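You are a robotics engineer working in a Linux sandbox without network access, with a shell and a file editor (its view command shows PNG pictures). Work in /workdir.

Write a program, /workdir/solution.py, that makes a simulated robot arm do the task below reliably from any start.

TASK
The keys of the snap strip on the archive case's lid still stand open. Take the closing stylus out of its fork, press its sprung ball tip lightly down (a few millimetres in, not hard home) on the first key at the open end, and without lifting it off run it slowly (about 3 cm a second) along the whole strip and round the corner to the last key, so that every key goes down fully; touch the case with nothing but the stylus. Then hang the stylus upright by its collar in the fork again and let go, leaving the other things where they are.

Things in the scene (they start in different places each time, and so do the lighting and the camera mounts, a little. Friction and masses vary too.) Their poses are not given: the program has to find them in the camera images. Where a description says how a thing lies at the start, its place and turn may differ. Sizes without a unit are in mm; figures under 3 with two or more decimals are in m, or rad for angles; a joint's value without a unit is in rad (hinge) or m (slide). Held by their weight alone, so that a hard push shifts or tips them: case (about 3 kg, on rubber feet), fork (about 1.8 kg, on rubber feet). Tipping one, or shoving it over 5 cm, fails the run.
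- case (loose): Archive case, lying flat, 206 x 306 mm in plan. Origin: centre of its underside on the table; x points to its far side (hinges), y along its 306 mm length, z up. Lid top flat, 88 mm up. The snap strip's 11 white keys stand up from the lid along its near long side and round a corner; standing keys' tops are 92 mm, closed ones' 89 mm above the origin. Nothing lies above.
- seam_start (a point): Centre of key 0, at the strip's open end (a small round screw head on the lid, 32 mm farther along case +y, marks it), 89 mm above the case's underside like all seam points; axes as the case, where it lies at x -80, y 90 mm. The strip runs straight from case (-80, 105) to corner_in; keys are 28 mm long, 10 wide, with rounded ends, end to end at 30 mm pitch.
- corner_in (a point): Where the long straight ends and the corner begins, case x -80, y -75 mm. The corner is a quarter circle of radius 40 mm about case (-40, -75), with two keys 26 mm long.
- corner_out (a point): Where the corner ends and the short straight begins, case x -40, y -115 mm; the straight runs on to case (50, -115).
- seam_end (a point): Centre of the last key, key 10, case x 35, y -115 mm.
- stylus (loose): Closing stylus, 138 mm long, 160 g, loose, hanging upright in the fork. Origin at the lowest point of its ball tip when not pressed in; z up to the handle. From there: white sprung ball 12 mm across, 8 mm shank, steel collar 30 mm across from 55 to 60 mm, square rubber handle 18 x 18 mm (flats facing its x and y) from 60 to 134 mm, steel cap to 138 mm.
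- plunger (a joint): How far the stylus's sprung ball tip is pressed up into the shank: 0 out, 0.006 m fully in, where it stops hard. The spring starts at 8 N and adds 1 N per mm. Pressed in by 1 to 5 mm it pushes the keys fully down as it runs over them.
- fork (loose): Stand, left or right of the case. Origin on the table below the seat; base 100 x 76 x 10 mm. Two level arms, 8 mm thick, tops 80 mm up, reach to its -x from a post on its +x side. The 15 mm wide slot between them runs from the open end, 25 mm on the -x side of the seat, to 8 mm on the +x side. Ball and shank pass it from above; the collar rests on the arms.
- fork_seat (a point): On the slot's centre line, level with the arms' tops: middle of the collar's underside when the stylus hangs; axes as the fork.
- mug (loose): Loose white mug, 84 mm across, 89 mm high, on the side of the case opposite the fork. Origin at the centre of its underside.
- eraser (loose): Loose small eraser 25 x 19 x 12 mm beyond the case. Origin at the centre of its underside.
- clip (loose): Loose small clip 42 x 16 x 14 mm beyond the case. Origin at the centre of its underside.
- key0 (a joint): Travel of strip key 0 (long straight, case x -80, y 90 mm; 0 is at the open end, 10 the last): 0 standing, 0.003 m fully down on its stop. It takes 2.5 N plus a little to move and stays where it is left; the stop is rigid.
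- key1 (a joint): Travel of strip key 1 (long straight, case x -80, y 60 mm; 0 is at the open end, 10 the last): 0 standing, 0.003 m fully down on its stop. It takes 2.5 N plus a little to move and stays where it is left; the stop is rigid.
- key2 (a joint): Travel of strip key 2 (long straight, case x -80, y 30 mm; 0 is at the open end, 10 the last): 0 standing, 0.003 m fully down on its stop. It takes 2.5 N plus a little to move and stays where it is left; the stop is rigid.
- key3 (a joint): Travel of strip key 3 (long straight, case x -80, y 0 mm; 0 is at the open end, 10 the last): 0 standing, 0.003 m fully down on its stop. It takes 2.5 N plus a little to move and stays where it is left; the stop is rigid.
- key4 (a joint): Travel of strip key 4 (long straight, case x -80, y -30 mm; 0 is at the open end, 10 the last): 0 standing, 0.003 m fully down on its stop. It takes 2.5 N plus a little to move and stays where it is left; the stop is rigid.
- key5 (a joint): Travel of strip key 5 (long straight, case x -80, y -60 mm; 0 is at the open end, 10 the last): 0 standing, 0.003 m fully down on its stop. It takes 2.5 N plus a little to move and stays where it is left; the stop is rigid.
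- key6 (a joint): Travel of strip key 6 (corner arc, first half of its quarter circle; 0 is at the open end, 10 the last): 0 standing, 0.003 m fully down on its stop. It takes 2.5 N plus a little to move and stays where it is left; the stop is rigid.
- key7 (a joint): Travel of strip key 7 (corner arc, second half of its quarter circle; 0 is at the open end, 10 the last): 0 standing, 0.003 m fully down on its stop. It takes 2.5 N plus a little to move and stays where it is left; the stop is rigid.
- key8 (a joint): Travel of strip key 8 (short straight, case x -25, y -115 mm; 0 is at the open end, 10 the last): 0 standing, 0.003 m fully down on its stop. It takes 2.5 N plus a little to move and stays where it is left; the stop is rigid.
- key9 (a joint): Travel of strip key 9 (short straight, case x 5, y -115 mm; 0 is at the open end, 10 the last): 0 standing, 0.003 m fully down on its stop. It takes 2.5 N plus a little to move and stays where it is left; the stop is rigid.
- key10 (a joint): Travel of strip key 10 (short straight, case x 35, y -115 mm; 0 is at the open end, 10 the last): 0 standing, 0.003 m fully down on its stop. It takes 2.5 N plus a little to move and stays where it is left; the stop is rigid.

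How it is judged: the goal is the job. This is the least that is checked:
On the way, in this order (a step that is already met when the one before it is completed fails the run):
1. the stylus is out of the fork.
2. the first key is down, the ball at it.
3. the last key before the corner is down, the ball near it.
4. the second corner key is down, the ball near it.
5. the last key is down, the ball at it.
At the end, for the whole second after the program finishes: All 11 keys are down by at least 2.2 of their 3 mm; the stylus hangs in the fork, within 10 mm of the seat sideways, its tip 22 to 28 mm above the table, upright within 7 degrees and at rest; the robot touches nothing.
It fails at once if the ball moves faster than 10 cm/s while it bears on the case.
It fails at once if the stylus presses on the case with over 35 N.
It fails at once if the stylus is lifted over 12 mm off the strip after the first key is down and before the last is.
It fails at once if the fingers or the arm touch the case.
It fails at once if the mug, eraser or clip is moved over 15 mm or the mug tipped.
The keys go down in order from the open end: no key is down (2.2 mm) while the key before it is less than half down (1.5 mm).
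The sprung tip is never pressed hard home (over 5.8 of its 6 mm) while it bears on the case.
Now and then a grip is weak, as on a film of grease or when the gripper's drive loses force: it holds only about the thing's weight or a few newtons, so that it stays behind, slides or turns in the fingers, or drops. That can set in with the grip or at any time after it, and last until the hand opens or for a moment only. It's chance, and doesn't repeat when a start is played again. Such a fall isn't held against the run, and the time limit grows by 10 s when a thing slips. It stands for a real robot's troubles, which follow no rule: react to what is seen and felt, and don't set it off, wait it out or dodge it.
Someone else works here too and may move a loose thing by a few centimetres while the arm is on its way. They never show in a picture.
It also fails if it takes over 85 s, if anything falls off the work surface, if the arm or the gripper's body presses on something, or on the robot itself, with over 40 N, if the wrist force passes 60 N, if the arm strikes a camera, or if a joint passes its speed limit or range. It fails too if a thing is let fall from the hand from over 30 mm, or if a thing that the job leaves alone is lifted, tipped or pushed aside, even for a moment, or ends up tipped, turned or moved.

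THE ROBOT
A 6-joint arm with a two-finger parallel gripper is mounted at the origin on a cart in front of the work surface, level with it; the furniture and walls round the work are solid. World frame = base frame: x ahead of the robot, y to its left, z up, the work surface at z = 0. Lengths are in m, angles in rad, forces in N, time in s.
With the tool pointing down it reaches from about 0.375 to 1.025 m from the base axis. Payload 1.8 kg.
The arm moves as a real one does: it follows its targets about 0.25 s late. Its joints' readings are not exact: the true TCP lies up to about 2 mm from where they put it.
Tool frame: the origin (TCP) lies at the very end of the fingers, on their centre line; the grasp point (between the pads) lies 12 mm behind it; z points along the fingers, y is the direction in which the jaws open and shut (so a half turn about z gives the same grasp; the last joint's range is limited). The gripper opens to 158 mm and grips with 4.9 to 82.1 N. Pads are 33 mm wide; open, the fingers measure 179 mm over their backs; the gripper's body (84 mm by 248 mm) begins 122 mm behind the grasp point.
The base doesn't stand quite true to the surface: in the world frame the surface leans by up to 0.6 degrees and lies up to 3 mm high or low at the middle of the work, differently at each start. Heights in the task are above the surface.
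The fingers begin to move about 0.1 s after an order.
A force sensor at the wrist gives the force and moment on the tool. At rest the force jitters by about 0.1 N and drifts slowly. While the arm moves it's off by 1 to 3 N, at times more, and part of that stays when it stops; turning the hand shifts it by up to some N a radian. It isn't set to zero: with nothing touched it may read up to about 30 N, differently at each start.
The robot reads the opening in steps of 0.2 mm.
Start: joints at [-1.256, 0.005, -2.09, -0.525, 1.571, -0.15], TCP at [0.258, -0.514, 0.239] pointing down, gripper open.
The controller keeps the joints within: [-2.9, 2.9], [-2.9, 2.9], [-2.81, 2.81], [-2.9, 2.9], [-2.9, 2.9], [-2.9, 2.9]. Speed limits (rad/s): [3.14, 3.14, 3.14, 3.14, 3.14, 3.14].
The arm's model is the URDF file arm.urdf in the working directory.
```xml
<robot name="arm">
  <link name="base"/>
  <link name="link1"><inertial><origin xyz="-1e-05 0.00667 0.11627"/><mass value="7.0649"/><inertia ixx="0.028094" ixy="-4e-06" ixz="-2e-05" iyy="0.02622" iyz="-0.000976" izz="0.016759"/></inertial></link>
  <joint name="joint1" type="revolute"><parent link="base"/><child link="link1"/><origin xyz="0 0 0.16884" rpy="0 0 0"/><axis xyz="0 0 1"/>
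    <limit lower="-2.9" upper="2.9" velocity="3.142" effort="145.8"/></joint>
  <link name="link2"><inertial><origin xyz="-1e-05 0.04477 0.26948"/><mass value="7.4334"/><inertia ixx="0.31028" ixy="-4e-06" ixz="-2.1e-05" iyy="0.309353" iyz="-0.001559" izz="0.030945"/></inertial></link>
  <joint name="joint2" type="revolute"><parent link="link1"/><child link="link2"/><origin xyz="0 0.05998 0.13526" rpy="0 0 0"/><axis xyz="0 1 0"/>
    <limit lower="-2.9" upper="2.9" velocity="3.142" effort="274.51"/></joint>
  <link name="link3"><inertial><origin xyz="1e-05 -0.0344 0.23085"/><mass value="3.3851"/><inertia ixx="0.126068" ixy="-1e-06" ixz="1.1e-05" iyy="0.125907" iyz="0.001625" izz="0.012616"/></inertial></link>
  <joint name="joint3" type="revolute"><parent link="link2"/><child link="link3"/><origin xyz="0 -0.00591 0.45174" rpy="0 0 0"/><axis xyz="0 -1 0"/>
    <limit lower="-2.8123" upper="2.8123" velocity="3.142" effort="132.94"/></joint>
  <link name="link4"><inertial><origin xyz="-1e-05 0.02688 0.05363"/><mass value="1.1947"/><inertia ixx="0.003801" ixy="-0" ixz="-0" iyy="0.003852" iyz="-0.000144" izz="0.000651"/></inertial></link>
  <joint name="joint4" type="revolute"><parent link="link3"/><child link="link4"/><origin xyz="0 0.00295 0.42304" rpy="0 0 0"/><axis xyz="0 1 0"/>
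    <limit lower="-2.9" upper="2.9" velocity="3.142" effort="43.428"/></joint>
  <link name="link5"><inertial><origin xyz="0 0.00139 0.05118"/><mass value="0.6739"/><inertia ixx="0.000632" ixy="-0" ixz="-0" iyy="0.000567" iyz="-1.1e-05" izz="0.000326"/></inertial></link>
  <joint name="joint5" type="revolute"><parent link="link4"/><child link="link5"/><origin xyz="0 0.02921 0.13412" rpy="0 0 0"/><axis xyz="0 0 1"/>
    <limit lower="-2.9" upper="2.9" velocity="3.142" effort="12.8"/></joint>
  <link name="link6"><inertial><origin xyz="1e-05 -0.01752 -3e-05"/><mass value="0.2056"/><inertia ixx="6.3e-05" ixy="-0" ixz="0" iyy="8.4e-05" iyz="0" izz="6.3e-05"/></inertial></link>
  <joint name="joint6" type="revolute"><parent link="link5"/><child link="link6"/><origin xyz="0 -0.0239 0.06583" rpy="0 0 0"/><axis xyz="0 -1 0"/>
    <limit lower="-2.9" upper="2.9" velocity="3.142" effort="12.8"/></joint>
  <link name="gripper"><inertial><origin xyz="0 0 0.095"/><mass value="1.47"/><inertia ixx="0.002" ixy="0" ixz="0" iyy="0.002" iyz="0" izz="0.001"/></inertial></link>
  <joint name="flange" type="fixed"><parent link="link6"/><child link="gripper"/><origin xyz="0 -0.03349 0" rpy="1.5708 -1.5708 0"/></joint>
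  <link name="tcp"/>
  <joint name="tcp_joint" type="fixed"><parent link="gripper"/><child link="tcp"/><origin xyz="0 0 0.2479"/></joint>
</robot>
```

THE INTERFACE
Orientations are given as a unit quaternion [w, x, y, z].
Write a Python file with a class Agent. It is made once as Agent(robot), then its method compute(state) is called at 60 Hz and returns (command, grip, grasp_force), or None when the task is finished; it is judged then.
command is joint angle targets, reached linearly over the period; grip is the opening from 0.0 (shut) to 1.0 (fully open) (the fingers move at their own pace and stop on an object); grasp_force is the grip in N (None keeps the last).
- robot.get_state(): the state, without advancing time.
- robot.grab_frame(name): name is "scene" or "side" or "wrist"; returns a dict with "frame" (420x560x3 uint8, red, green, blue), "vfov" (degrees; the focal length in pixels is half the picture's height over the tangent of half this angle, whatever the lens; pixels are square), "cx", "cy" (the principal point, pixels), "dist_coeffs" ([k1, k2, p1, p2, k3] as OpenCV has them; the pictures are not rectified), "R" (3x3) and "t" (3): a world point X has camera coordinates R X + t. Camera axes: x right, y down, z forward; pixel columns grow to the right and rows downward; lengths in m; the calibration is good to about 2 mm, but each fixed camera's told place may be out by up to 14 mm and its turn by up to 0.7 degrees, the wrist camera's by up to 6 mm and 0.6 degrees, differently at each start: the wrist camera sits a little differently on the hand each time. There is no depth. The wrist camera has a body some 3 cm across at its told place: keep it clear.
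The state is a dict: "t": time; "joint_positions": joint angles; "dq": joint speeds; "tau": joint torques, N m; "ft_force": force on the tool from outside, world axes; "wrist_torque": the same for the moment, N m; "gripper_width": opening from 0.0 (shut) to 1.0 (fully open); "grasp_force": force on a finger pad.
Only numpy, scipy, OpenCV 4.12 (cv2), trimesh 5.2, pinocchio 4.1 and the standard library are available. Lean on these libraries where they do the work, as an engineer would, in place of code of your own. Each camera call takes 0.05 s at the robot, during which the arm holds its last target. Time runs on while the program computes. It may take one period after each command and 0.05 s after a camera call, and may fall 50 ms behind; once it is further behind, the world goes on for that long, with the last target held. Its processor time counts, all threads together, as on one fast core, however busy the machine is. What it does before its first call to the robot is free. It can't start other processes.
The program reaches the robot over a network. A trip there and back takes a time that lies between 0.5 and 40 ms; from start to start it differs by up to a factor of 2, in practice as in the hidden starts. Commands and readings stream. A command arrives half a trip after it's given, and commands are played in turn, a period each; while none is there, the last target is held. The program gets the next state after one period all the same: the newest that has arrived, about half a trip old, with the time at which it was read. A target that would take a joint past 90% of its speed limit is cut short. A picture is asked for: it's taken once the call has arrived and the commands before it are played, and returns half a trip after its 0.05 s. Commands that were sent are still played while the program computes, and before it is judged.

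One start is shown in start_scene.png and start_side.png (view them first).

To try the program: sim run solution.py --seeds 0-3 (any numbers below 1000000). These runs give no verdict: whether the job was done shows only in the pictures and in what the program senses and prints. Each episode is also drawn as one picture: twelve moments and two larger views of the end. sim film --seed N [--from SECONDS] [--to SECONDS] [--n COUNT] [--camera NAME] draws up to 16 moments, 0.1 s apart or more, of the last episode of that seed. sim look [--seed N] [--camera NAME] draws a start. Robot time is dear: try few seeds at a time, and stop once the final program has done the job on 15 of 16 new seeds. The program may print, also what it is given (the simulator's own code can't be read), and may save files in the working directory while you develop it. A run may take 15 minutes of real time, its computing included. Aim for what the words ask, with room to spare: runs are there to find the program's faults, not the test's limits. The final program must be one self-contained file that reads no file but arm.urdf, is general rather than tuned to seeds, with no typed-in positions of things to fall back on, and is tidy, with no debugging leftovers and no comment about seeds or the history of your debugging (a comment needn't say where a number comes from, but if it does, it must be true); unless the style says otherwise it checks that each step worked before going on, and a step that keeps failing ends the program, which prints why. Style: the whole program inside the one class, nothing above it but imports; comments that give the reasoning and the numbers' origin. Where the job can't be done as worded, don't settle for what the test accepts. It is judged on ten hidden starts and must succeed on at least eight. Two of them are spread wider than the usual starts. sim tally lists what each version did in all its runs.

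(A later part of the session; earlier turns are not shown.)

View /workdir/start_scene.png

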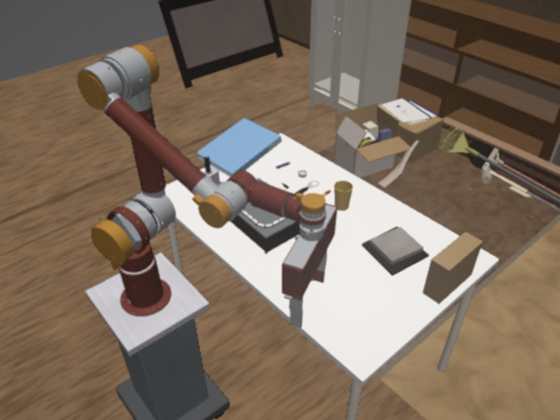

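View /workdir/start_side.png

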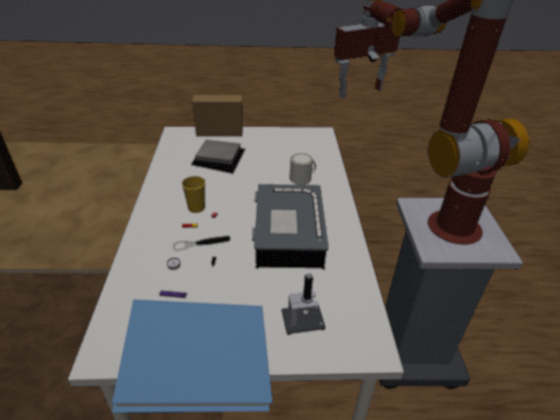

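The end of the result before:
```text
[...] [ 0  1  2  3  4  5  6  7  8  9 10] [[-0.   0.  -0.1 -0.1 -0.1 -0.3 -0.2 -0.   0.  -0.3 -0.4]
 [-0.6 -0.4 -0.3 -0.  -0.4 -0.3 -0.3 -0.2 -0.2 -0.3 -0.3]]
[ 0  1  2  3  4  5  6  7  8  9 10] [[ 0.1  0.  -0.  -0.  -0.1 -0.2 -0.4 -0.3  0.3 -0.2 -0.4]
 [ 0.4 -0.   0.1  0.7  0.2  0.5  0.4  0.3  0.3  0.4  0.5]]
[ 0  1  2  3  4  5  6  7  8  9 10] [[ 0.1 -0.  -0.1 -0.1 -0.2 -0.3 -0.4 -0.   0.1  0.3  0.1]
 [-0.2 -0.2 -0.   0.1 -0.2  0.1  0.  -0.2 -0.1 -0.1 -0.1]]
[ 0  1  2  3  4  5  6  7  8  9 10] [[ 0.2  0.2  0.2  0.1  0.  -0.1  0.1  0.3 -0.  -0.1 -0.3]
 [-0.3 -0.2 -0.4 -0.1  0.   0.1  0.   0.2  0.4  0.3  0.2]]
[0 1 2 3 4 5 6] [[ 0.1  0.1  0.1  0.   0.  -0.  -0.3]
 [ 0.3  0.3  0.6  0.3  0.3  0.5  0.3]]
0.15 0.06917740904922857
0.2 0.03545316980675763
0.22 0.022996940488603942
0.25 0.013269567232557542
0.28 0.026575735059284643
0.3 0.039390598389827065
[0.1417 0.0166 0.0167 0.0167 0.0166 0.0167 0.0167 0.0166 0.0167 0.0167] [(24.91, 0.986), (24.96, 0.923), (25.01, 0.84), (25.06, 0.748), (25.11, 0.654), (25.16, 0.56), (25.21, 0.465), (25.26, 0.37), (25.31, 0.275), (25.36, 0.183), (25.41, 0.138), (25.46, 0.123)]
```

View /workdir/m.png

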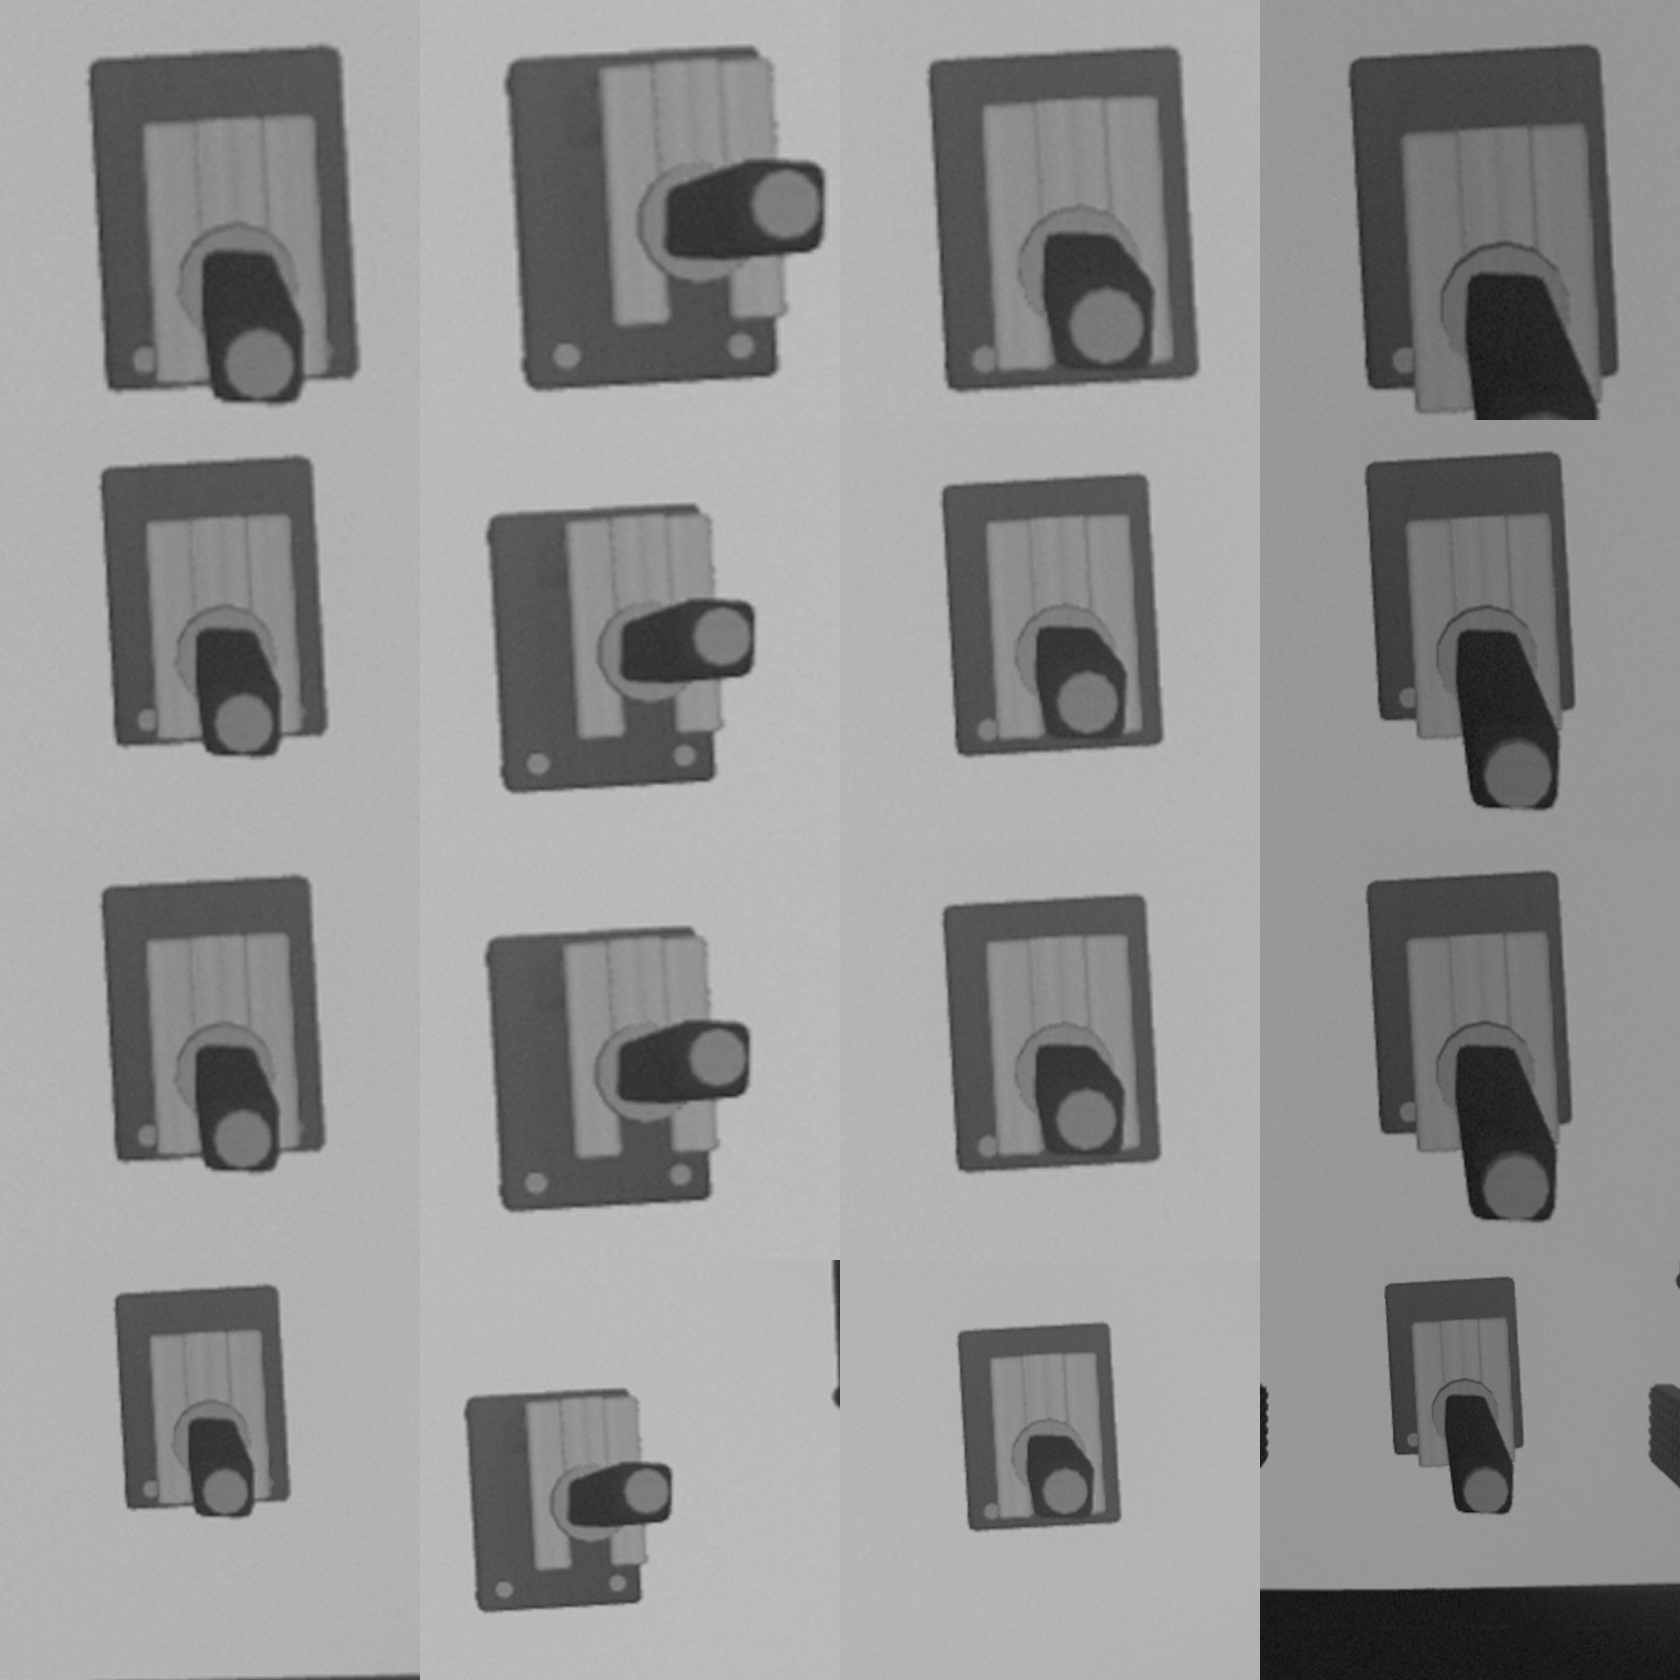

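```bash
cd /workdir; cat > solution.py <<'E'
from types import SimpleNamespace

import cv2
import numpy as np
import pinocchio as pin
from scipy.optimize import least_squares
from scipy.spatial.transform import Rotation


class Agent:
    class Stop(Exception):
        """A step kept failing; the message says why."""

    DT = 1 / 60
    OPENING = 0.158
    GRIP_FORCE = 60.0
    DOWN = np.diag([1.0, -1.0, -1.0, 1.0])
    BODY_ROW = 345

    KEY_UP, KEY_DOWN = 0.092, 0.089
    LONG, RADIUS, SHORT = 0.165, 0.040, 0.075
    ARC = RADIUS * np.pi / 2
    KEY_AT = np.r_[0.03 * np.arange(6), LONG + ARC * np.array([0.25, 0.75]),
                   LONG + ARC + 0.015 + 0.03 * np.arange(3)]
    HANG = 0.025
    COLLAR_TOP = 0.060
    COLLAR_GAP = 0.003
    SPEED = 0.03
    DEPTH = 0.003

    def __init__(self, robot):
        self.model = pin.buildModelFromUrdf("arm.urdf")
        self.data = self.model.createData()
        self.tcp = self.model.getFrameId("tcp")
        self.keys = np.array([self.strip(s)[:3, 3] for s in self.KEY_AT])
        self.robot = robot
        self.state = robot.get_state()
        self.q = np.array(self.state["joint_positions"])
        self.target = self.fk(self.q)
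        self.opening = self.OPENING
        self.forces = []
        self.mount = np.eye(4)
        self.zoom = 1.0
        self.case = self.fork = self.held = None
        self.steps = self.job()

    def compute(self, state):
        self.state = state
        self.forces = self.forces[-29:] + [np.array(state["ft_force"])]
        try:
            next(self.steps)
        except StopIteration:
            return None
        except self.Stop as why:
            self.say(f"stopped: {why}")
            return None
        return self.q, self.opening / self.OPENING, self.GRIP_FORCE

    def say(self, text):
        print(f"{self.state['t']:5.1f} s  {text}")

    # ------------------------------------------------------------------ geometry

    @staticmethod
    def pose(x=0.0, y=0.0, z=0.0, rx=0.0, ry=0.0, rz=0.0):
        T = np.eye(4)
        T[:3, :3] = pin.rpy.rpyToMatrix(float(rx), float(ry), float(rz))
        T[:3, 3] = x, y, z
        return T

    @staticmethod
    def apply(T, points):
        return points @ T[:3, :3].T + T[:3, 3]

    @staticmethod
    def yaw(T):
        return np.arctan2(T[1, 0], T[0, 0])

    def strip(self, s):
        turn = np.clip((s - self.LONG) / self.RADIUS, 0, np.pi / 2)
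        x = -0.040 - self.RADIUS * np.cos(turn) + max(s - self.LONG - self.ARC, 0)
        y = -0.075 - self.RADIUS * np.sin(turn) + max(self.LONG - s, 0)
        return self.pose(x, y, self.KEY_UP, rz=turn)

    def fk(self, q):
        pin.framesForwardKinematics(self.model, self.data, np.asarray(q))
        return self.data.oMf[self.tcp].homogeneous.copy()

    def hand(self):
        return self.fk(self.state["joint_positions"])

    def ik(self, T):
        q = self.q.copy()
        for _ in range(30):
            now = self.fk(q)
            error = np.r_[T[:3, 3] - now[:3, 3], pin.log3(T[:3, :3] @ now[:3, :3].T)]
            if np.abs(error).max() < 1e-6:
                if np.all(np.abs(q) < self.model.upperPositionLimit - 0.02):
                    return q
                break
            J = pin.computeFrameJacobian(self.model, self.data, q, self.tcp, pin.LOCAL_WORLD_ALIGNED)
            step = np.linalg.solve(J, error)
            q += step * min(1.0, 0.3 / np.abs(step).max())
        raise self.Stop(f"the arm cannot reach {T[:3, 3].round(3)}")

    # -------------------------------------------------------------------- motion

    def command(self, T):
        self.q, self.target = self.ik(T), T

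    def force(self, ticks=3):
        return np.mean(self.forces[-ticks:], axis=0)

    def wait(self, seconds):
        for _ in range(round(seconds / self.DT)):
            yield

    def settle(self):
        yield from self.wait(0.25)
        for _ in range(40):
            if np.abs(self.state["joint_positions"] - self.q).max() < 6e-4:
                break
            yield

    def move(self, goal, speed=0.25, guard=None, settle=True):
        start = self.target
        shift = goal[:3, 3] - start[:3, 3]
        turn = pin.log3(goal[:3, :3] @ start[:3, :3].T)
        length, angle = np.linalg.norm(shift), np.linalg.norm(turn)
        seconds = max(length / speed, np.sqrt(5.8 * length / 1.5), angle / 1.0, np.sqrt(5.8 * angle / 5.0), 0.2)
        ticks = int(np.ceil(seconds / self.DT))
        zero = self.force(10)
        for i in range(1, ticks + 1 + (18 if guard else 0)):
            u = min(i / ticks, 1.0)
            u = u ** 3 * (10 - 15 * u + 6 * u * u)
            T = np.eye(4)
            T[:3, :3] = pin.exp3(u * turn) @ start[:3, :3]
            T[:3, 3] = start[:3, 3] + u * shift
            self.command(T)
            yield
            if guard and np.linalg.norm(self.force() - zero) > guard:
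                self.command(self.hand())
                yield from self.settle()
                return False
        if settle:
            yield from (self.wait(0.1) if guard else self.settle())
        return True

    def jaws(self, opening):
        self.opening = opening
        yield from self.wait(0.25)
        for _ in range(30):
            before = self.state["gripper_width"]
            yield from self.wait(0.07)
            if abs(self.state["gripper_width"] - before) < 0.002:
                break

    def width(self):
        return self.state["gripper_width"] * self.OPENING

    # -------------------------------------------------------------------- camera

    def look(self):
        shot = self.robot.grab_frame("wrist")
        rgb = shot["frame"]
        focal = rgb.shape[0] / 2 / np.tan(np.radians(shot["vfov"]) / 2)
        K = np.array([[focal, 0, shot["cx"]], [0, focal, shot["cy"]], [0, 0, 1]])
        gray = cv2.undistort(cv2.cvtColor(rgb, cv2.COLOR_RGB2GRAY), K, np.asarray(shot["dist_coeffs"]))
        told = np.eye(4)
        told[:3, :3], told[:3, 3] = shot["R"], shot["t"]
        return SimpleNamespace(gray=gray.astype(np.float32), focal=focal, centre=K[:2, 2],
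                               told=np.linalg.inv(told), hand=self.hand(), width=self.width())

    def project(self, view, points):
        camera = view.told @ self.mount
        local = (points - camera[:3, 3]) @ camera[:3, :3]
        return local[:, :2] / np.maximum(local[:, 2:], 0.01) * view.focal * self.zoom + view.centre

    def on_plane(self, view, pixels, z):
        camera = view.told @ self.mount
        rays = np.c_[(pixels - view.centre) / (view.focal * self.zoom), np.ones(len(pixels))] @ camera[:3, :3].T
        return camera[:3, 3] + rays * (z - camera[2, 3]) / rays[:, 2:]

    # ---------------------------------------------------------------- the case

    def find_keys(self, view):
        gray = view.gray[:self.BODY_ROW]
        brightest = cv2.dilate(gray, np.ones((9, 9)))
        white = (gray > 0.72 * brightest) & (gray > 0.7 * np.percentile(gray[::4, ::4], 95))
        count, labels, stats, centres = cv2.connectedComponentsWithStats(white.astype(np.uint8), connectivity=4)
        pixels, places, axes = [], [], []
        for i in range(1, count):
            x, y, w, h, area = stats[i]
            if not 60 < area < 1500 or min(x, y) < 3 or x + w > gray.shape[1] - 3 or y + h >= gray.shape[0]:
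                continue
            rows, cols = np.nonzero(labels[y:y + h, x:x + w] == i)
            flat = self.on_plane(view, np.c_[cols + x, rows + y], self.KEY_UP)[:, :2]
            variance, direction = np.linalg.eigh(np.cov(flat.T))
            across, along = np.sqrt(12 * np.abs(variance))
            if 0.008 < across < 0.013 and 0.022 < along < 0.030:
                pixels.append(centres[i])
                places.append(flat.mean(axis=0))
                axes.append(direction[:, 1])
        if len(places) < 5:
            return None
        places, best = np.array(places), (0, None, None)
        for place, axis in zip(places, axes):
            for ux, uy in (axis, -axis):
                R = np.array([[uy, ux], [-ux, uy]])
                for key in self.keys[:6, :2]:
                    guess = (self.keys[:, :2] - key) @ R.T + place
                    apart = np.linalg.norm(guess[:, None] - places, axis=2)
                    score = np.maximum(0, 1 - (apart.min(axis=1) / 0.010) ** 2).sum()
                    if score > best[0]:
                        best = score, apart, self.pose(*(place - R @ key), rz=np.arctan2(-ux, uy))
        _, apart, case = best
        index = np.flatnonzero(apart.min(axis=1) < 0.010)
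        if len(index) < 5 or index.max() < 6:
            return None
        return SimpleNamespace(view=view, index=index, case=case, pixels=np.array(pixels)[apart.argmin(axis=1)[index]])

    def key_errors(self, seen, case):
        return (self.project(seen.view, self.apply(case, self.keys[seen.index])) - seen.pixels).ravel()

    def fit_case(self, seen):
        start = seen.case if self.case is None else self.case
        fit = least_squares(lambda p: self.key_errors(seen, start @ self.pose(p[0], p[1], rz=p[2])),
                            np.zeros(3), method="lm")
        if np.sqrt(np.mean(fit.fun ** 2)) > 1.5:
            return None
        return start @ self.pose(fit.x[0], fit.x[1], rz=fit.x[2])

    def calibrate(self, sightings):
        start = sightings[-1].case
        spread = np.array([4e-3] * 3 + [7e-3] * 3 + [4e-3] + [1, 1, 3e-3, 7e-3, 7e-3, 1])

        def errors(p):
            p = p * spread
            self.mount, self.zoom, self.case = self.pose(*p[:6]), 1 + p[6], start @ self.pose(*p[7:])
            return np.concatenate([self.key_errors(seen, self.case) for seen in sightings])

        fit = least_squares(lambda p: np.r_[errors(p) / 0.4, p], np.zeros(13), method="lm")
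        self.cal = fit.x * spread
        return np.sqrt(np.mean(errors(fit.x) ** 2))

    # ------------------------------------------------------ the fork and the stylus

    @staticmethod
    def prism(x0, x1, half_y, z0, z1, corner):
        """Corners of an upright box whose upright edges are rounded."""
        angles = np.radians([0, 45, 90])
        ring = [(x + sx * corner * (np.cos(a) - 1), sy * (half_y + corner * (np.sin(a) - 1)))
                for x, sx in ((x0, -1), (x1, 1)) for sy in (-1, 1) for a in angles]
        return np.unique([(x, y, z) for x, y in ring for z in (z0, z1)], axis=0)

    @staticmethod
    def disc(radius, *heights):
        angles = np.linspace(0, 2 * np.pi, 24, endpoint=False)
        return np.array([(radius * np.cos(a), radius * np.sin(a), z) for a in angles for z in heights])

    def fingers(self, view):
        inner = view.width / 2
        finger = np.array([(x, inner + y, z) for x in (-0.018, 0.018)
                           for y, z in ((-0.001, 0.001), (0.011, 0.001), (-0.001, -0.04), (0.01, -0.13), (0.04, -0.13), (0.022, -0.05))])
        return [self.apply(view.hand, finger * (1, side, 1)) for side in (-1, 1)]

    def outline(self, view, solid, hidden_by):
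        """Points about 3 px apart on the visible outline of a convex solid, and the outward image normals."""
        flat = self.project(view, solid)
        hull = cv2.convexHull(flat.astype(np.float32), returnPoints=False).ravel()
        hull = np.r_[hull, hull[0]]
        sides = np.diff(flat[hull], axis=0)
        lengths = np.linalg.norm(sides, axis=1)
        run = np.r_[0, np.cumsum(lengths)]
        at = np.arange(1.0, run[-1], 3.0)
        side = np.searchsorted(run, at) - 1
        share = ((at - run[side]) / lengths[side])[:, None]
        points = solid[hull[side]] * (1 - share) + solid[hull[side + 1]] * share
        normals = sides[side][:, ::-1] * (1, -1) / lengths[side, None]
        mask = np.zeros(view.gray.shape, np.uint8)
        mask[4:self.BODY_ROW, 4:-4] = 1
        for other in hidden_by:
            shape = cv2.convexHull(self.project(view, other).round().astype(np.int32))
            cv2.fillConvexPoly(mask, shape, 0)
            cv2.polylines(mask, [shape], True, 0, 3)
        cols, rows = np.clip(self.project(view, points).round().astype(int), 0, np.array(mask.shape[::-1]) - 1).T
        seen = mask[rows, cols] > 0
        return points[seen], normals[seen]

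    def fit_outlines(self, view, place, spread, parts, reaches):
        p = np.zeros(len(spread))
        smooth = np.log(cv2.GaussianBlur(view.gray, (0, 0), 0.7) + 20)
        for reach in reaches:
            T = place(p * spread)
            found = [self.outline(view, self.apply(T, solid), [self.apply(T, o) for o in own] + others)
                     for solid, _, own, others in parts]
            points, normals = (np.concatenate(a) for a in zip(*found))
            part = np.repeat(np.arange(len(parts)), [len(f[0]) for f in found])
            if len(points) < 12:
                return T, np.zeros(len(parts))
            sign = np.array([shade for _, shade, _, _ in parts])[part, None]
            pixels = self.project(view, points)
            steps = np.arange(-reach - 1, reach + 1.1, 0.5)
            grid = (pixels[:, None] + steps[:, None] * normals[:, None]).astype(np.float32)
            slope = np.gradient(cv2.remap(smooth, grid, None, cv2.INTER_LINEAR, borderMode=cv2.BORDER_REPLICATE), 0.5, axis=1)
            slope = np.where(sign == 0, np.abs(slope), -sign * slope)
            peak = (slope * (1 - 0.5 * (steps / (reach + 1)) ** 2))[:, 1:-1].argmax(axis=1) + 1
            a, b, c = (slope[np.arange(len(peak)), peak + k] for k in (-1, 0, 1))
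            offset = steps[peak] + 0.5 * np.clip(0.5 * (c - a) / np.maximum(2 * b - a - c, 1e-6), -1, 1)
            edge = b > 0.025
            local = self.apply(np.linalg.inv(T), points)

            def errors(p):
                moved = self.project(view, self.apply(place(p * spread), local))
                return ((moved - pixels) * normals).sum(axis=1) - offset

            scale = max(0.6, reach / 4)
            p = least_squares(lambda p: np.r_[errors(p)[edge], 0.3 * p], p, loss="cauchy", f_scale=scale, max_nfev=6).x
        good = edge & (np.abs(errors(p)) < 1.2)
        self.dbg = (pixels, normals, offset, good, part)
        return place(p * spread), np.array([good[part == i].sum() / max((part == i).sum(), 8) for i in range(len(parts))])

    def stylus_solids(self):
        return (self.prism(-0.009, 0.009, 0.009, 0.060, 0.1335, 0.003), self.disc(0.007, 0.1378), self.disc(0.015, 0.055, 0.060))

    def fit_fork(self, view, guess, reaches=(10, 6, 3, 2)):
        base = self.prism(-0.045, 0.055, 0.038, 0.002, 0.0095, 0.004)
        top = self.prism(-0.025, 0.041, 0.0215, 0.080, 0.080, 0.001)
        handle, _, collar = self.stylus_solids()
        stylus = guess @ self.pose(z=self.HANG) if self.held is None else view.hand @ self.held
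        others = self.fingers(view) + [self.apply(stylus, handle), self.apply(stylus, collar)]
        parts = [(base, -1, [top], others), (top, 0, [], others)]
        fork, support = self.fit_outlines(view, lambda p: guess @ self.pose(*p[:3], rz=p[3]),
                                          np.array([0.02, 0.02, 0.001, 0.3]), parts, reaches)
        return fork, support

    def find_fork(self, view, near=None):
        cell, size = 0.003, 240
        corner = view.hand[:2, 3] - cell * size / 2
        ix, iy = np.meshgrid(np.arange(size), np.arange(size))
        floor = np.c_[corner[0] + cell * ix.ravel(), corner[1] + cell * iy.ravel(), np.full(ix.size, self.case[2, 3] + 0.007)]
        grid = self.project(view, floor).astype(np.float32).reshape(size, size, 2)
        plan = cv2.remap(np.log(view.gray[:self.BODY_ROW] + 20), grid, None, cv2.INTER_LINEAR, borderMode=cv2.BORDER_REPLICATE)
        plan = cv2.GaussianBlur(plan, (0, 0), 1.0)
        slope = np.dstack(np.gradient(plan)[::-1])
        slope = (slope / (np.linalg.norm(slope, axis=2, keepdims=True) + 0.05)).astype(np.float32)
        ring = np.array([(x, 0.038 * s, 0, s) for x in np.linspace(-0.046, 0.046, 16) for s in (-1, 1)]
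                        + [(0.05 * s, y, s, 0) for y in np.linspace(-0.034, 0.034, 12) for s in (-1, 1)])
        angles, scores = np.radians(np.arange(-90, 90, 7.5)), []
        for angle in angles:
            R = self.pose(rz=angle)[:2, :2]
            kernel = np.zeros((45, 45, 2), np.float32)
            cols, rows = (ring[:, :2] @ R.T / cell + 22).round().astype(int).T
            kernel[rows, cols] = ring[:, 2:] @ R.T / len(ring)
            scores.append(sum(cv2.filter2D(slope[..., k], -1, kernel[..., k]) for k in (0, 1)))
        scores = np.array(scores)
        score = scores.max(axis=0)
        for _ in range(3):
            row, col = np.unravel_index(score.argmax(), score.shape)
            if score[row, col] < 0.3:
                break
            centre = self.pose(*(corner + cell * np.array([col, row])), self.case[2, 3], rz=angles[scores[:, row, col].argmax()])
            fits = [self.fit_fork(view, centre @ self.pose(rz=flip) @ self.pose(x=-0.005)) for flip in (0, np.pi)]
            fork, support = max(fits, key=lambda fit: fit[1].sum())
            print('fork', score[row, col], [f[1] for f in fits], fork[:3, 3], self.yaw(fork))
            if support[0] > 0.7 and support[1] > 0.55:
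                return fork
            cv2.circle(score, (int(col), int(row)), 12, 0, -1)
        return None

    def fit_hanging(self, view):
        handle, cap, _ = self.stylus_solids()
        parts = [(handle, -1, [], self.fingers(view)), (cap, 1, [], [])]
        seat = self.fork @ self.pose(z=self.HANG)
        fits = [self.fit_outlines(view, lambda p: seat @ self.pose(p[0], p[1], rz=p[2] + turn),
                                  np.array([0.005, 0.005, 0.5]), parts, (10, 5, 3, 2)) for turn in (0, -0.5, 0.5)]
        stylus, support = max(fits, key=lambda fit: fit[1].sum())
        print('stylus', [f[1] for f in fits], (np.linalg.inv(seat) @ stylus)[:3, 3], self.yaw(np.linalg.inv(seat) @ stylus))
        return stylus if support.min() > 0.6 else None

    # ------------------------------------------------------------------ the steps

    def survey(self):
        views, seen = [], None
        for y in (-0.22, 0.0, 0.22):
            yield from self.move(self.pose(0.47, y, 0.34) @ self.DOWN, speed=0.35)
            views.append(self.look())
            seen = self.find_keys(views[-1])
            if seen:
                break
        else:
            raise self.Stop("the strip's keys are not in sight")
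        for _ in range(3):
            middle = seen.case @ self.pose(-0.03, -0.02, self.KEY_UP)
            sightings = []
            for turn, tilt in ((-1.1, 0.0), (0.0, 0.4), (0.0, -0.4), (1.1, 0.0)):
                yield from self.move(middle @ self.pose(ry=tilt, rz=turn) @ self.pose(-0.06, 0, 0.20) @ self.DOWN, speed=0.3)
                views.append(self.look())
                sightings.append(self.find_keys(views[-1]))
            print([None if s is None else len(s.index) for s in sightings])
            sightings = [s for s in sightings if s]
            seen = sightings[-1] if sightings else seen
            if len(sightings) == 4:
                rms = self.calibrate(sightings)
                print('cal', rms, self.cal.round(4), self.case[:3, 3], self.yaw(self.case))
                if rms < 0.7:
                    break
        else:
            raise self.Stop("the views of the keys do not agree")
        self.fork = self.find_fork(views[0])
        for side in (1, -1):
            if self.fork is None:
                yield from self.move(self.pose(0.45, self.case[1, 3] + side * 0.28, 0.32) @ self.DOWN, speed=0.3)
                self.fork = self.find_fork(self.look())
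        if self.fork is None:
            raise self.Stop("the fork is not in sight")

    def take(self):
        yield from self.move(self.fork @ self.pose(-0.02, 0, 0.20) @ self.DOWN)
        view = self.look()
        self.fork = self.find_fork(view)
        stylus = self.fit_hanging(view)
        turn = (self.yaw(np.linalg.inv(self.fork) @ stylus) + np.pi / 4) % (np.pi / 2) - np.pi / 4
        grasp = lambda h: self.pose(*stylus[:3, 3], rz=self.yaw(self.fork) + turn) @ self.pose(z=self.COLLAR_TOP + self.COLLAR_GAP + h) @ self.DOWN
        self.opening = 0.10
        yield from self.move(grasp(0.09), settle=False)
        yield from self.move(grasp(0.02))
        view = self.look()
        self.fork = self.find_fork(view)
        stylus = self.fit_hanging(view)
        self.opening = 0.04
        print((yield from self.move(grasp(0.0), speed=0.03, guard=6)))
        self.look()
        yield from self.jaws(0.0)
        self.held = np.linalg.inv(self.hand()) @ stylus
        self.held = self.DOWN @ self.pose(z=-self.COLLAR_TOP - self.COLLAR_GAP)
        self.look()
        print((yield from self.move(self.pose(z=0.012) @ self.target, speed=0.04, guard=8)))
        self.look()
        yield from self.carry(self.fork @ self.pose(-0.038, 0, self.HANG + 0.012, rz=turn), speed=0.06)
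        self.look()
        yield from self.move(self.pose(z=0.07) @ self.target, settle=False)

    def carry(self, stylus, **how):
        return (yield from self.move(stylus @ np.linalg.inv(self.held), **how))

    def close_strip(self):
        over = lambda s, h: self.case @ self.strip(s) @ self.pose(z=h)
        yield from self.carry(over(0, 0.012))
        seen = self.find_keys(self.look())
        case = self.fit_case(seen)
        print('case', seen.index, (np.linalg.inv(self.case) @ case)[:3, 3])
        self.case = case
        yield from self.carry(over(0, 0.004))
        zero = self.force(10)[2]
        h = 0.004
        while self.force()[2] - zero < 5.5:
            h -= 0.006 * self.DT
            if h < -0.012:
                raise self.Stop("no contact")
            self.command(over(0, h) @ np.linalg.inv(self.held))
            yield
        h = (np.linalg.inv(over(0, 0)) @ self.hand() @ self.held)[2, 3]
        print('knee', h)
        h -= self.DEPTH
        yield from self.carry(over(0, h))
        self.look()
        s, n = 0, 0
        while s < self.KEY_AT[-1]:
            s += self.SPEED * self.DT
            n += 1
            self.command(over(s, h) @ np.linalg.inv(self.held))
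            yield
            if n % 120 == 0:
                self.look()
        yield from self.settle()
        self.look()
        yield from self.carry(over(s, 0.006), speed=0.02)
        self.look()
        yield from self.carry(over(s, 0.02), settle=False)

    def hang(self):
        yield from self.carry(self.fork @ self.pose(-0.045, 0, 0.112))
        self.fork = self.find_fork(self.look())
        yield from self.carry(self.fork @ self.pose(-0.045, 0, self.HANG + 0.012), speed=0.1)
        self.fork = self.find_fork(self.look())
        print((yield from self.carry(self.fork @ self.pose(0, 0, self.HANG + 0.012), speed=0.04, guard=6)))
        print((yield from self.carry(self.fork @ self.pose(0, 0, self.HANG + 0.001), speed=0.02, guard=4)))
        self.look()
        yield from self.jaws(0.07)
        self.held = None
        yield from self.move(self.pose(z=0.1) @ self.target)
        view = self.look()
        self.fork = self.find_fork(view)
        self.fit_hanging(view)

    def job(self):
        yield from self.survey()
        yield from self.take()
        yield from self.close_strip()
        yield from self.hang()
E
cat > tail.py <<'E'

_Base = Agent
class Agent(_Base):
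    def __init__(s, robot):
        s._log=[]; s._views=[]; s._raw=[]
        outer=s
        class R:
            def get_state(_): return robot.get_state()
            def grab_frame(_, n):
                f=robot.grab_frame(n); outer._raw.append((n,outer.state['t'],f)); return f
        super().__init__(R())
    def look(s,*a,**k):
        v=super().look(*a,**k); v.t=s.state['t']
        s._views.append(dict(vars(v), gray=v.gray.astype(np.uint8), mount=s.mount, zoom=s.zoom, case=s.case, fork=s.fork, held=s.held))
        return v
    def _dump(s):
        import pickle
        pickle.dump(dict(log=s._log,views=s._views,raw=s._raw),open(s._name,'wb'))
    def compute(s, st):
        if not s._log:
            import glob
            s._name='d/r%03d.pkl'%len(glob.glob('d/r*.pkl')); print(s._name); s._dump(); s._last=0
        try: r=super().compute(st)
        except Exception:
            import traceback; print(traceback.format_exc()); r=None
        s._log.append(dict(st,target=s.target,opening=s.opening,hand=s.hand()))
        if r is None or (st['t']>s._last+5 and s._views and st['t']-s._views[-1]['t']<0.3 and np.abs(st['dq']).max()<0.02):
            s._last=st['t']; s._dump()
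        return r
E
cat > lib.py <<'E'
import pickle,cv2,numpy as np,importlib
from types import SimpleNamespace as NS
import solution
np.set_printoptions(precision=4,suppress=True,linewidth=170)
class Rb:
    def get_state(s): return dict(joint_positions=np.array([-1.256, 0.005, -2.09, -0.525, 1.571, -0.15]),t=0,gripper_width=1)
def load(n): return pickle.load(open('d/r%03d.pkl'%n,'rb'))
def at(v,a=None):
    a=a or solution.Agent(Rb())
    for k in('mount','zoom','case','fork','held'): setattr(a,k,v[k])
    w=NS(**v); w.gray=v['gray'].astype(np.float32); return a,w
def grid(ims,n,name='m.png'):
    ims=[i if i.ndim==3 else cv2.cvtColor(i,cv2.COLOR_GRAY2BGR) for i in ims]
    while len(ims)%n: ims.append(ims[0]*0)
    cv2.imwrite(name,np.vstack([np.hstack(ims[i:i+n]) for i in range(0,len(ims),n)]))
def plot(t,rows,name='p.png',W=1600,H=220):
    out=[]
    for lab,Y in rows:
        Y=np.array(Y).reshape(len(t),-1);im=np.full((H,W,3),255,np.uint8);lo,hi=Y.min(),Y.max()+1e-9
        X=(t-t[0])/(t[-1]-t[0])*(W-60)+55
        for g in np.arange(np.ceil(t[0]),t[-1]):
            x=int(np.interp(g,t,X));cv2.line(im,(x,0),(x,H),(225,225,225));cv2.putText(im,'%d'%g,(x,H-2),0,.4,(0,0,0))
        for g in np.linspace(lo,hi,6):
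            y=int(H-15-(g-lo)/(hi-lo)*(H-30));cv2.line(im,(55,y),(W,y),(225,225,225));cv2.putText(im,'%.2f'%g,(0,y),0,.4,(0,0,0))
        for y,c in zip(Y.T,[(0,0,220),(0,160,0),(220,0,0),(0,0,0)]):
            cv2.polylines(im,[np.c_[X,H-15-(y-lo)/(hi-lo)*(H-30)].astype(np.int32)],False,c)
        cv2.putText(im,lab,(70,14),0,.5,(0,0,0));out.append(im)
    cv2.imwrite(name,np.vstack(out))
E
cat > t1.py <<'E'
from lib import *
import time
fr,log=pickle.load(open('d/p1.pkl','rb'))
a=solution.Agent(Rb());V=[]
for f in fr:
    if f['name']!='wrist':continue
    a.robot.grab_frame=lambda n:f; a.state=dict(joint_positions=f['q'],gripper_width=1 if len(V)<11 else .114,t=0);V.append(a.look())
S=[a.find_keys(v) for v in V];print(a.calibrate([s for s in S if s]),a.cal)
ims=[]
for i in range(12):
    t=time.time();print(i);a.fork=a.find_fork(V[i]);print(time.time()-t)
    if a.fork is not None:
        a.fit_hanging(V[i]);print(time.time()-t)
        if i in(3,4,6,7):
          for k in (0,1):
            if k: 
                h,c,_=a.stylus_solids();T=a.fit_hanging(V[i]);a.fit_outlines(V[i],lambda p:T@a.pose(*p),np.array([1e-5]),[(h,-1,[],[]),(c,1,[],[])],(3,))
            else: a.fit_fork(V[i],a.fork,(3,))
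            px,n,off,good,part=a.dbg;c=px.mean(0).astype(int);h=40 if k else 80;z=420/(2*h)
            im=cv2.cvtColor(cv2.resize(V[i].gray.astype(np.uint8)[c[1]-h:c[1]+h,c[0]-h:c[0]+h],(420,420),interpolation=cv2.INTER_CUBIC),8)
            for p,g in zip(px,good): cv2.circle(im,((p-c+h+.5)*z).astype(int),1,(0,255,0) if g else (0,0,255),-1)
            ims.append(im);print('off',[np.median(off[part==j]) for j in (0,1)])
grid(ims,4)
E
python3 t1.py
```

View /workdir/m.png

```text
0.18406238150481907 [ 0.0038 -0.0012  0.0002  0.002   0.0027  0.0047 -0.0016  0.0011 -0.0053  0.0003 -0.0038  0.0004 -0.0028]
0
fork 0.48894447 [array([0., 0.]), array([0., 0.])] [0.8519 0.095  0.0003] 0.0
fork 0.4415301 [array([0.96, 0.  ]), array([0.96, 0.  ])] [ 0.7549 -0.4435  0.0006] -0.19917365636994386
fork 0.42087626 [array([0.4667, 0.1   ]), array([0.5429, 0.1304])] [ 0.5046 -0.2104 -0.042 ] 1.6191276811659183
0.22623252868652344
1
fork 0.6014098 [array([1.  , 0.95]), array([0.9615, 0.2941])] [ 0.4282  0.1846 -0.0042] 0.05321535485291159
0.19317126274108887
stylus [array([0.    , 0.0714]), array([0., 0.]), array([0., 0.])] [-0.0015 -0.0006  0.    ] -0.0122254785443983
0.2048182487487793
2
fork 0.70350826 [array([1.    , 0.7273]), array([1.    , 0.3953])] [ 0.4283  0.1818 -0.0032] 0.05742696822871328
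0.1974964141845703
stylus [array([0.8529, 0.9286]), array([0.8824, 0.9286]), array([0.8824, 0.9286])] [ 0.0007 -0.0002  0.    ] -0.07011791341136964
0.22056269645690918
3
fork 0.74599934 [array([1., 1.]), array([1.    , 0.6267])] [ 0.4293  0.1825 -0.0004] 0.05783267002812394
0.19332313537597656
stylus [array([0.825, 1.   ]), array([0.825, 1.   ]), array([0.575, 1.   ])] [ 0.0012 -0.0001  0.    ] -0.06272612710650859
0.21595191955566406
off [np.float64(-0.1633316635955418), np.float64(0.384708805628455)]
stylus [array([0.825, 1.   ]), array([0.825, 1.   ]), array([0.575, 1.   ])] [ 0.0012 -0.0001  0.    ] -0.06272612710650859
off [np.float64(-0.2566537643836798), np.float64(-0.2901487457112523)]
4
fork 0.68719363 [array([1.    , 0.9242]), array([0.987 , 0.4394])] [ 0.43    0.1823 -0.0007] 0.05728421521526887
0.20375871658325195
stylus [array([1.  , 0.95]), array([1.  , 0.95]), array([0.9 , 0.95])] [ 0.0005 -0.0005  0.    ] -0.08075050614330452
0.22641944885253906
off [np.float64(-0.08413128635302497), np.float64(0.21461687033683735)]
stylus [array([1.  , 0.95]), array([1.  , 0.95]), array([0.9 , 0.95])] [ 0.0005 -0.0005  0.    ] -0.08075050614330452
off [np.float64(-0.14317841461496805), np.float64(-0.3269132272422359)]
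5
fork 0.758922 [array([1.    , 0.7167]), array([1. , 0.6])] [ 0.4294  0.183  -0.0008] 0.058832972785310085
0.19096875190734863
stylus [array([0.85, 1.  ]), array([0.875, 1.   ]), array([0.925, 1.   ])] [ 0.0011 -0.0002  0.    ] -0.06368770794704193
0.21384859085083008
6
fork 0.7804942 [array([1., 1.]), array([1.    , 0.5682])] [ 0.4296  0.1826 -0.0007] 0.0577330765562573
0.19113636016845703
stylus [array([0.7273, 1.    ]), array([0.7045, 1.    ]), array([0.7273, 1.    ])] [ 0.0008 -0.0001  0.    ] -0.10592441008471433
0.21361947059631348
off [np.float64(-0.12973004498366017), np.float64(0.33594672196749237)]
stylus [array([0.7273, 1.    ]), array([0.7045, 1.    ]), array([0.7273, 1.    ])] [ 0.0008 -0.0001  0.    ] -0.10592441008471433
off [np.float64(-0.19268355197225584), np.float64(-0.24038195885267485)]
7
fork 0.6811168 [array([1.    , 0.9474]), array([1.    , 0.5955])] [ 0.4296  0.1825 -0.0009] 0.05665936250741907
0.19359326362609863
stylus [array([0.8493, 0.8125]), array([0.8493, 0.8438]), array([0.5068, 0.5625])] [ 0.0006 -0.0002  0.    ] -0.07108249015775919
0.2167670726776123
off [np.float64(-0.16643501379242226), np.float64(0.4937299564180577)]
stylus [array([0.8493, 0.8125]), array([0.8493, 0.8438]), array([0.5068, 0.5625])] [ 0.0006 -0.0002  0.    ] -0.07108249015775919
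off [np.float64(-0.18423755963366648), np.float64(-0.22413062898910546)]
8
fork 0.7730999 [array([1.    , 0.9194]), array([1.    , 0.5571])] [ 0.4292  0.1826 -0.0008] 0.057575628172142304
0.19387555122375488
stylus [array([0.8611, 1.    ]), array([0.8611, 1.    ]), array([0.8611, 0.9444])] [ 0.001  -0.0001  0.    ] -0.07333596551471845
0.21580219268798828
9
fork 0.4620669 [array([0.3544, 0.0132]), array([0.475, 0.   ])] [ 0.6619  0.0674 -0.0258] -3.0861972933424062
fork 0.41881758 [array([0.963, 0.625]), array([1.   , 0.125])] [ 0.4267  0.1869 -0.0062] 0.05725050673381174
0.20511579513549805
stylus [array([0., 0.]), array([0., 0.]), array([0., 0.])] [-0. -0.  0.] -1.3697448696295898e-18
0.20714259147644043
10
fork 0.546758 [array([0.2632, 0.    ]), array([0.1842, 0.    ])] [ 0.4237 -0.3143  0.0003] -1.6172403844953656
fork 0.44533402 [array([0., 0.]), array([0., 0.])] [ 0.44   -0.356   0.0003] -1.5707963267948963
fork 0.4400758 [array([0.4149, 0.2346]), array([0.4722, 0.1143])] [ 0.5094 -0.2167 -0.0211] -1.5240234438179134
0.2069237232208252
11
fork 0.5980203 [array([0.963 , 0.6866]), array([0.9398, 0.2941])] [ 0.4281  0.1845 -0.0033] 0.05217804061533681
0.1912233829498291
stylus [array([0.9492, 0.25  ]), array([0.9492, 0.25  ]), array([0.9492, 0.25  ])] [-0.0012  0.0022  0.    ] -0.022510405792473404
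0.21451401710510254
```

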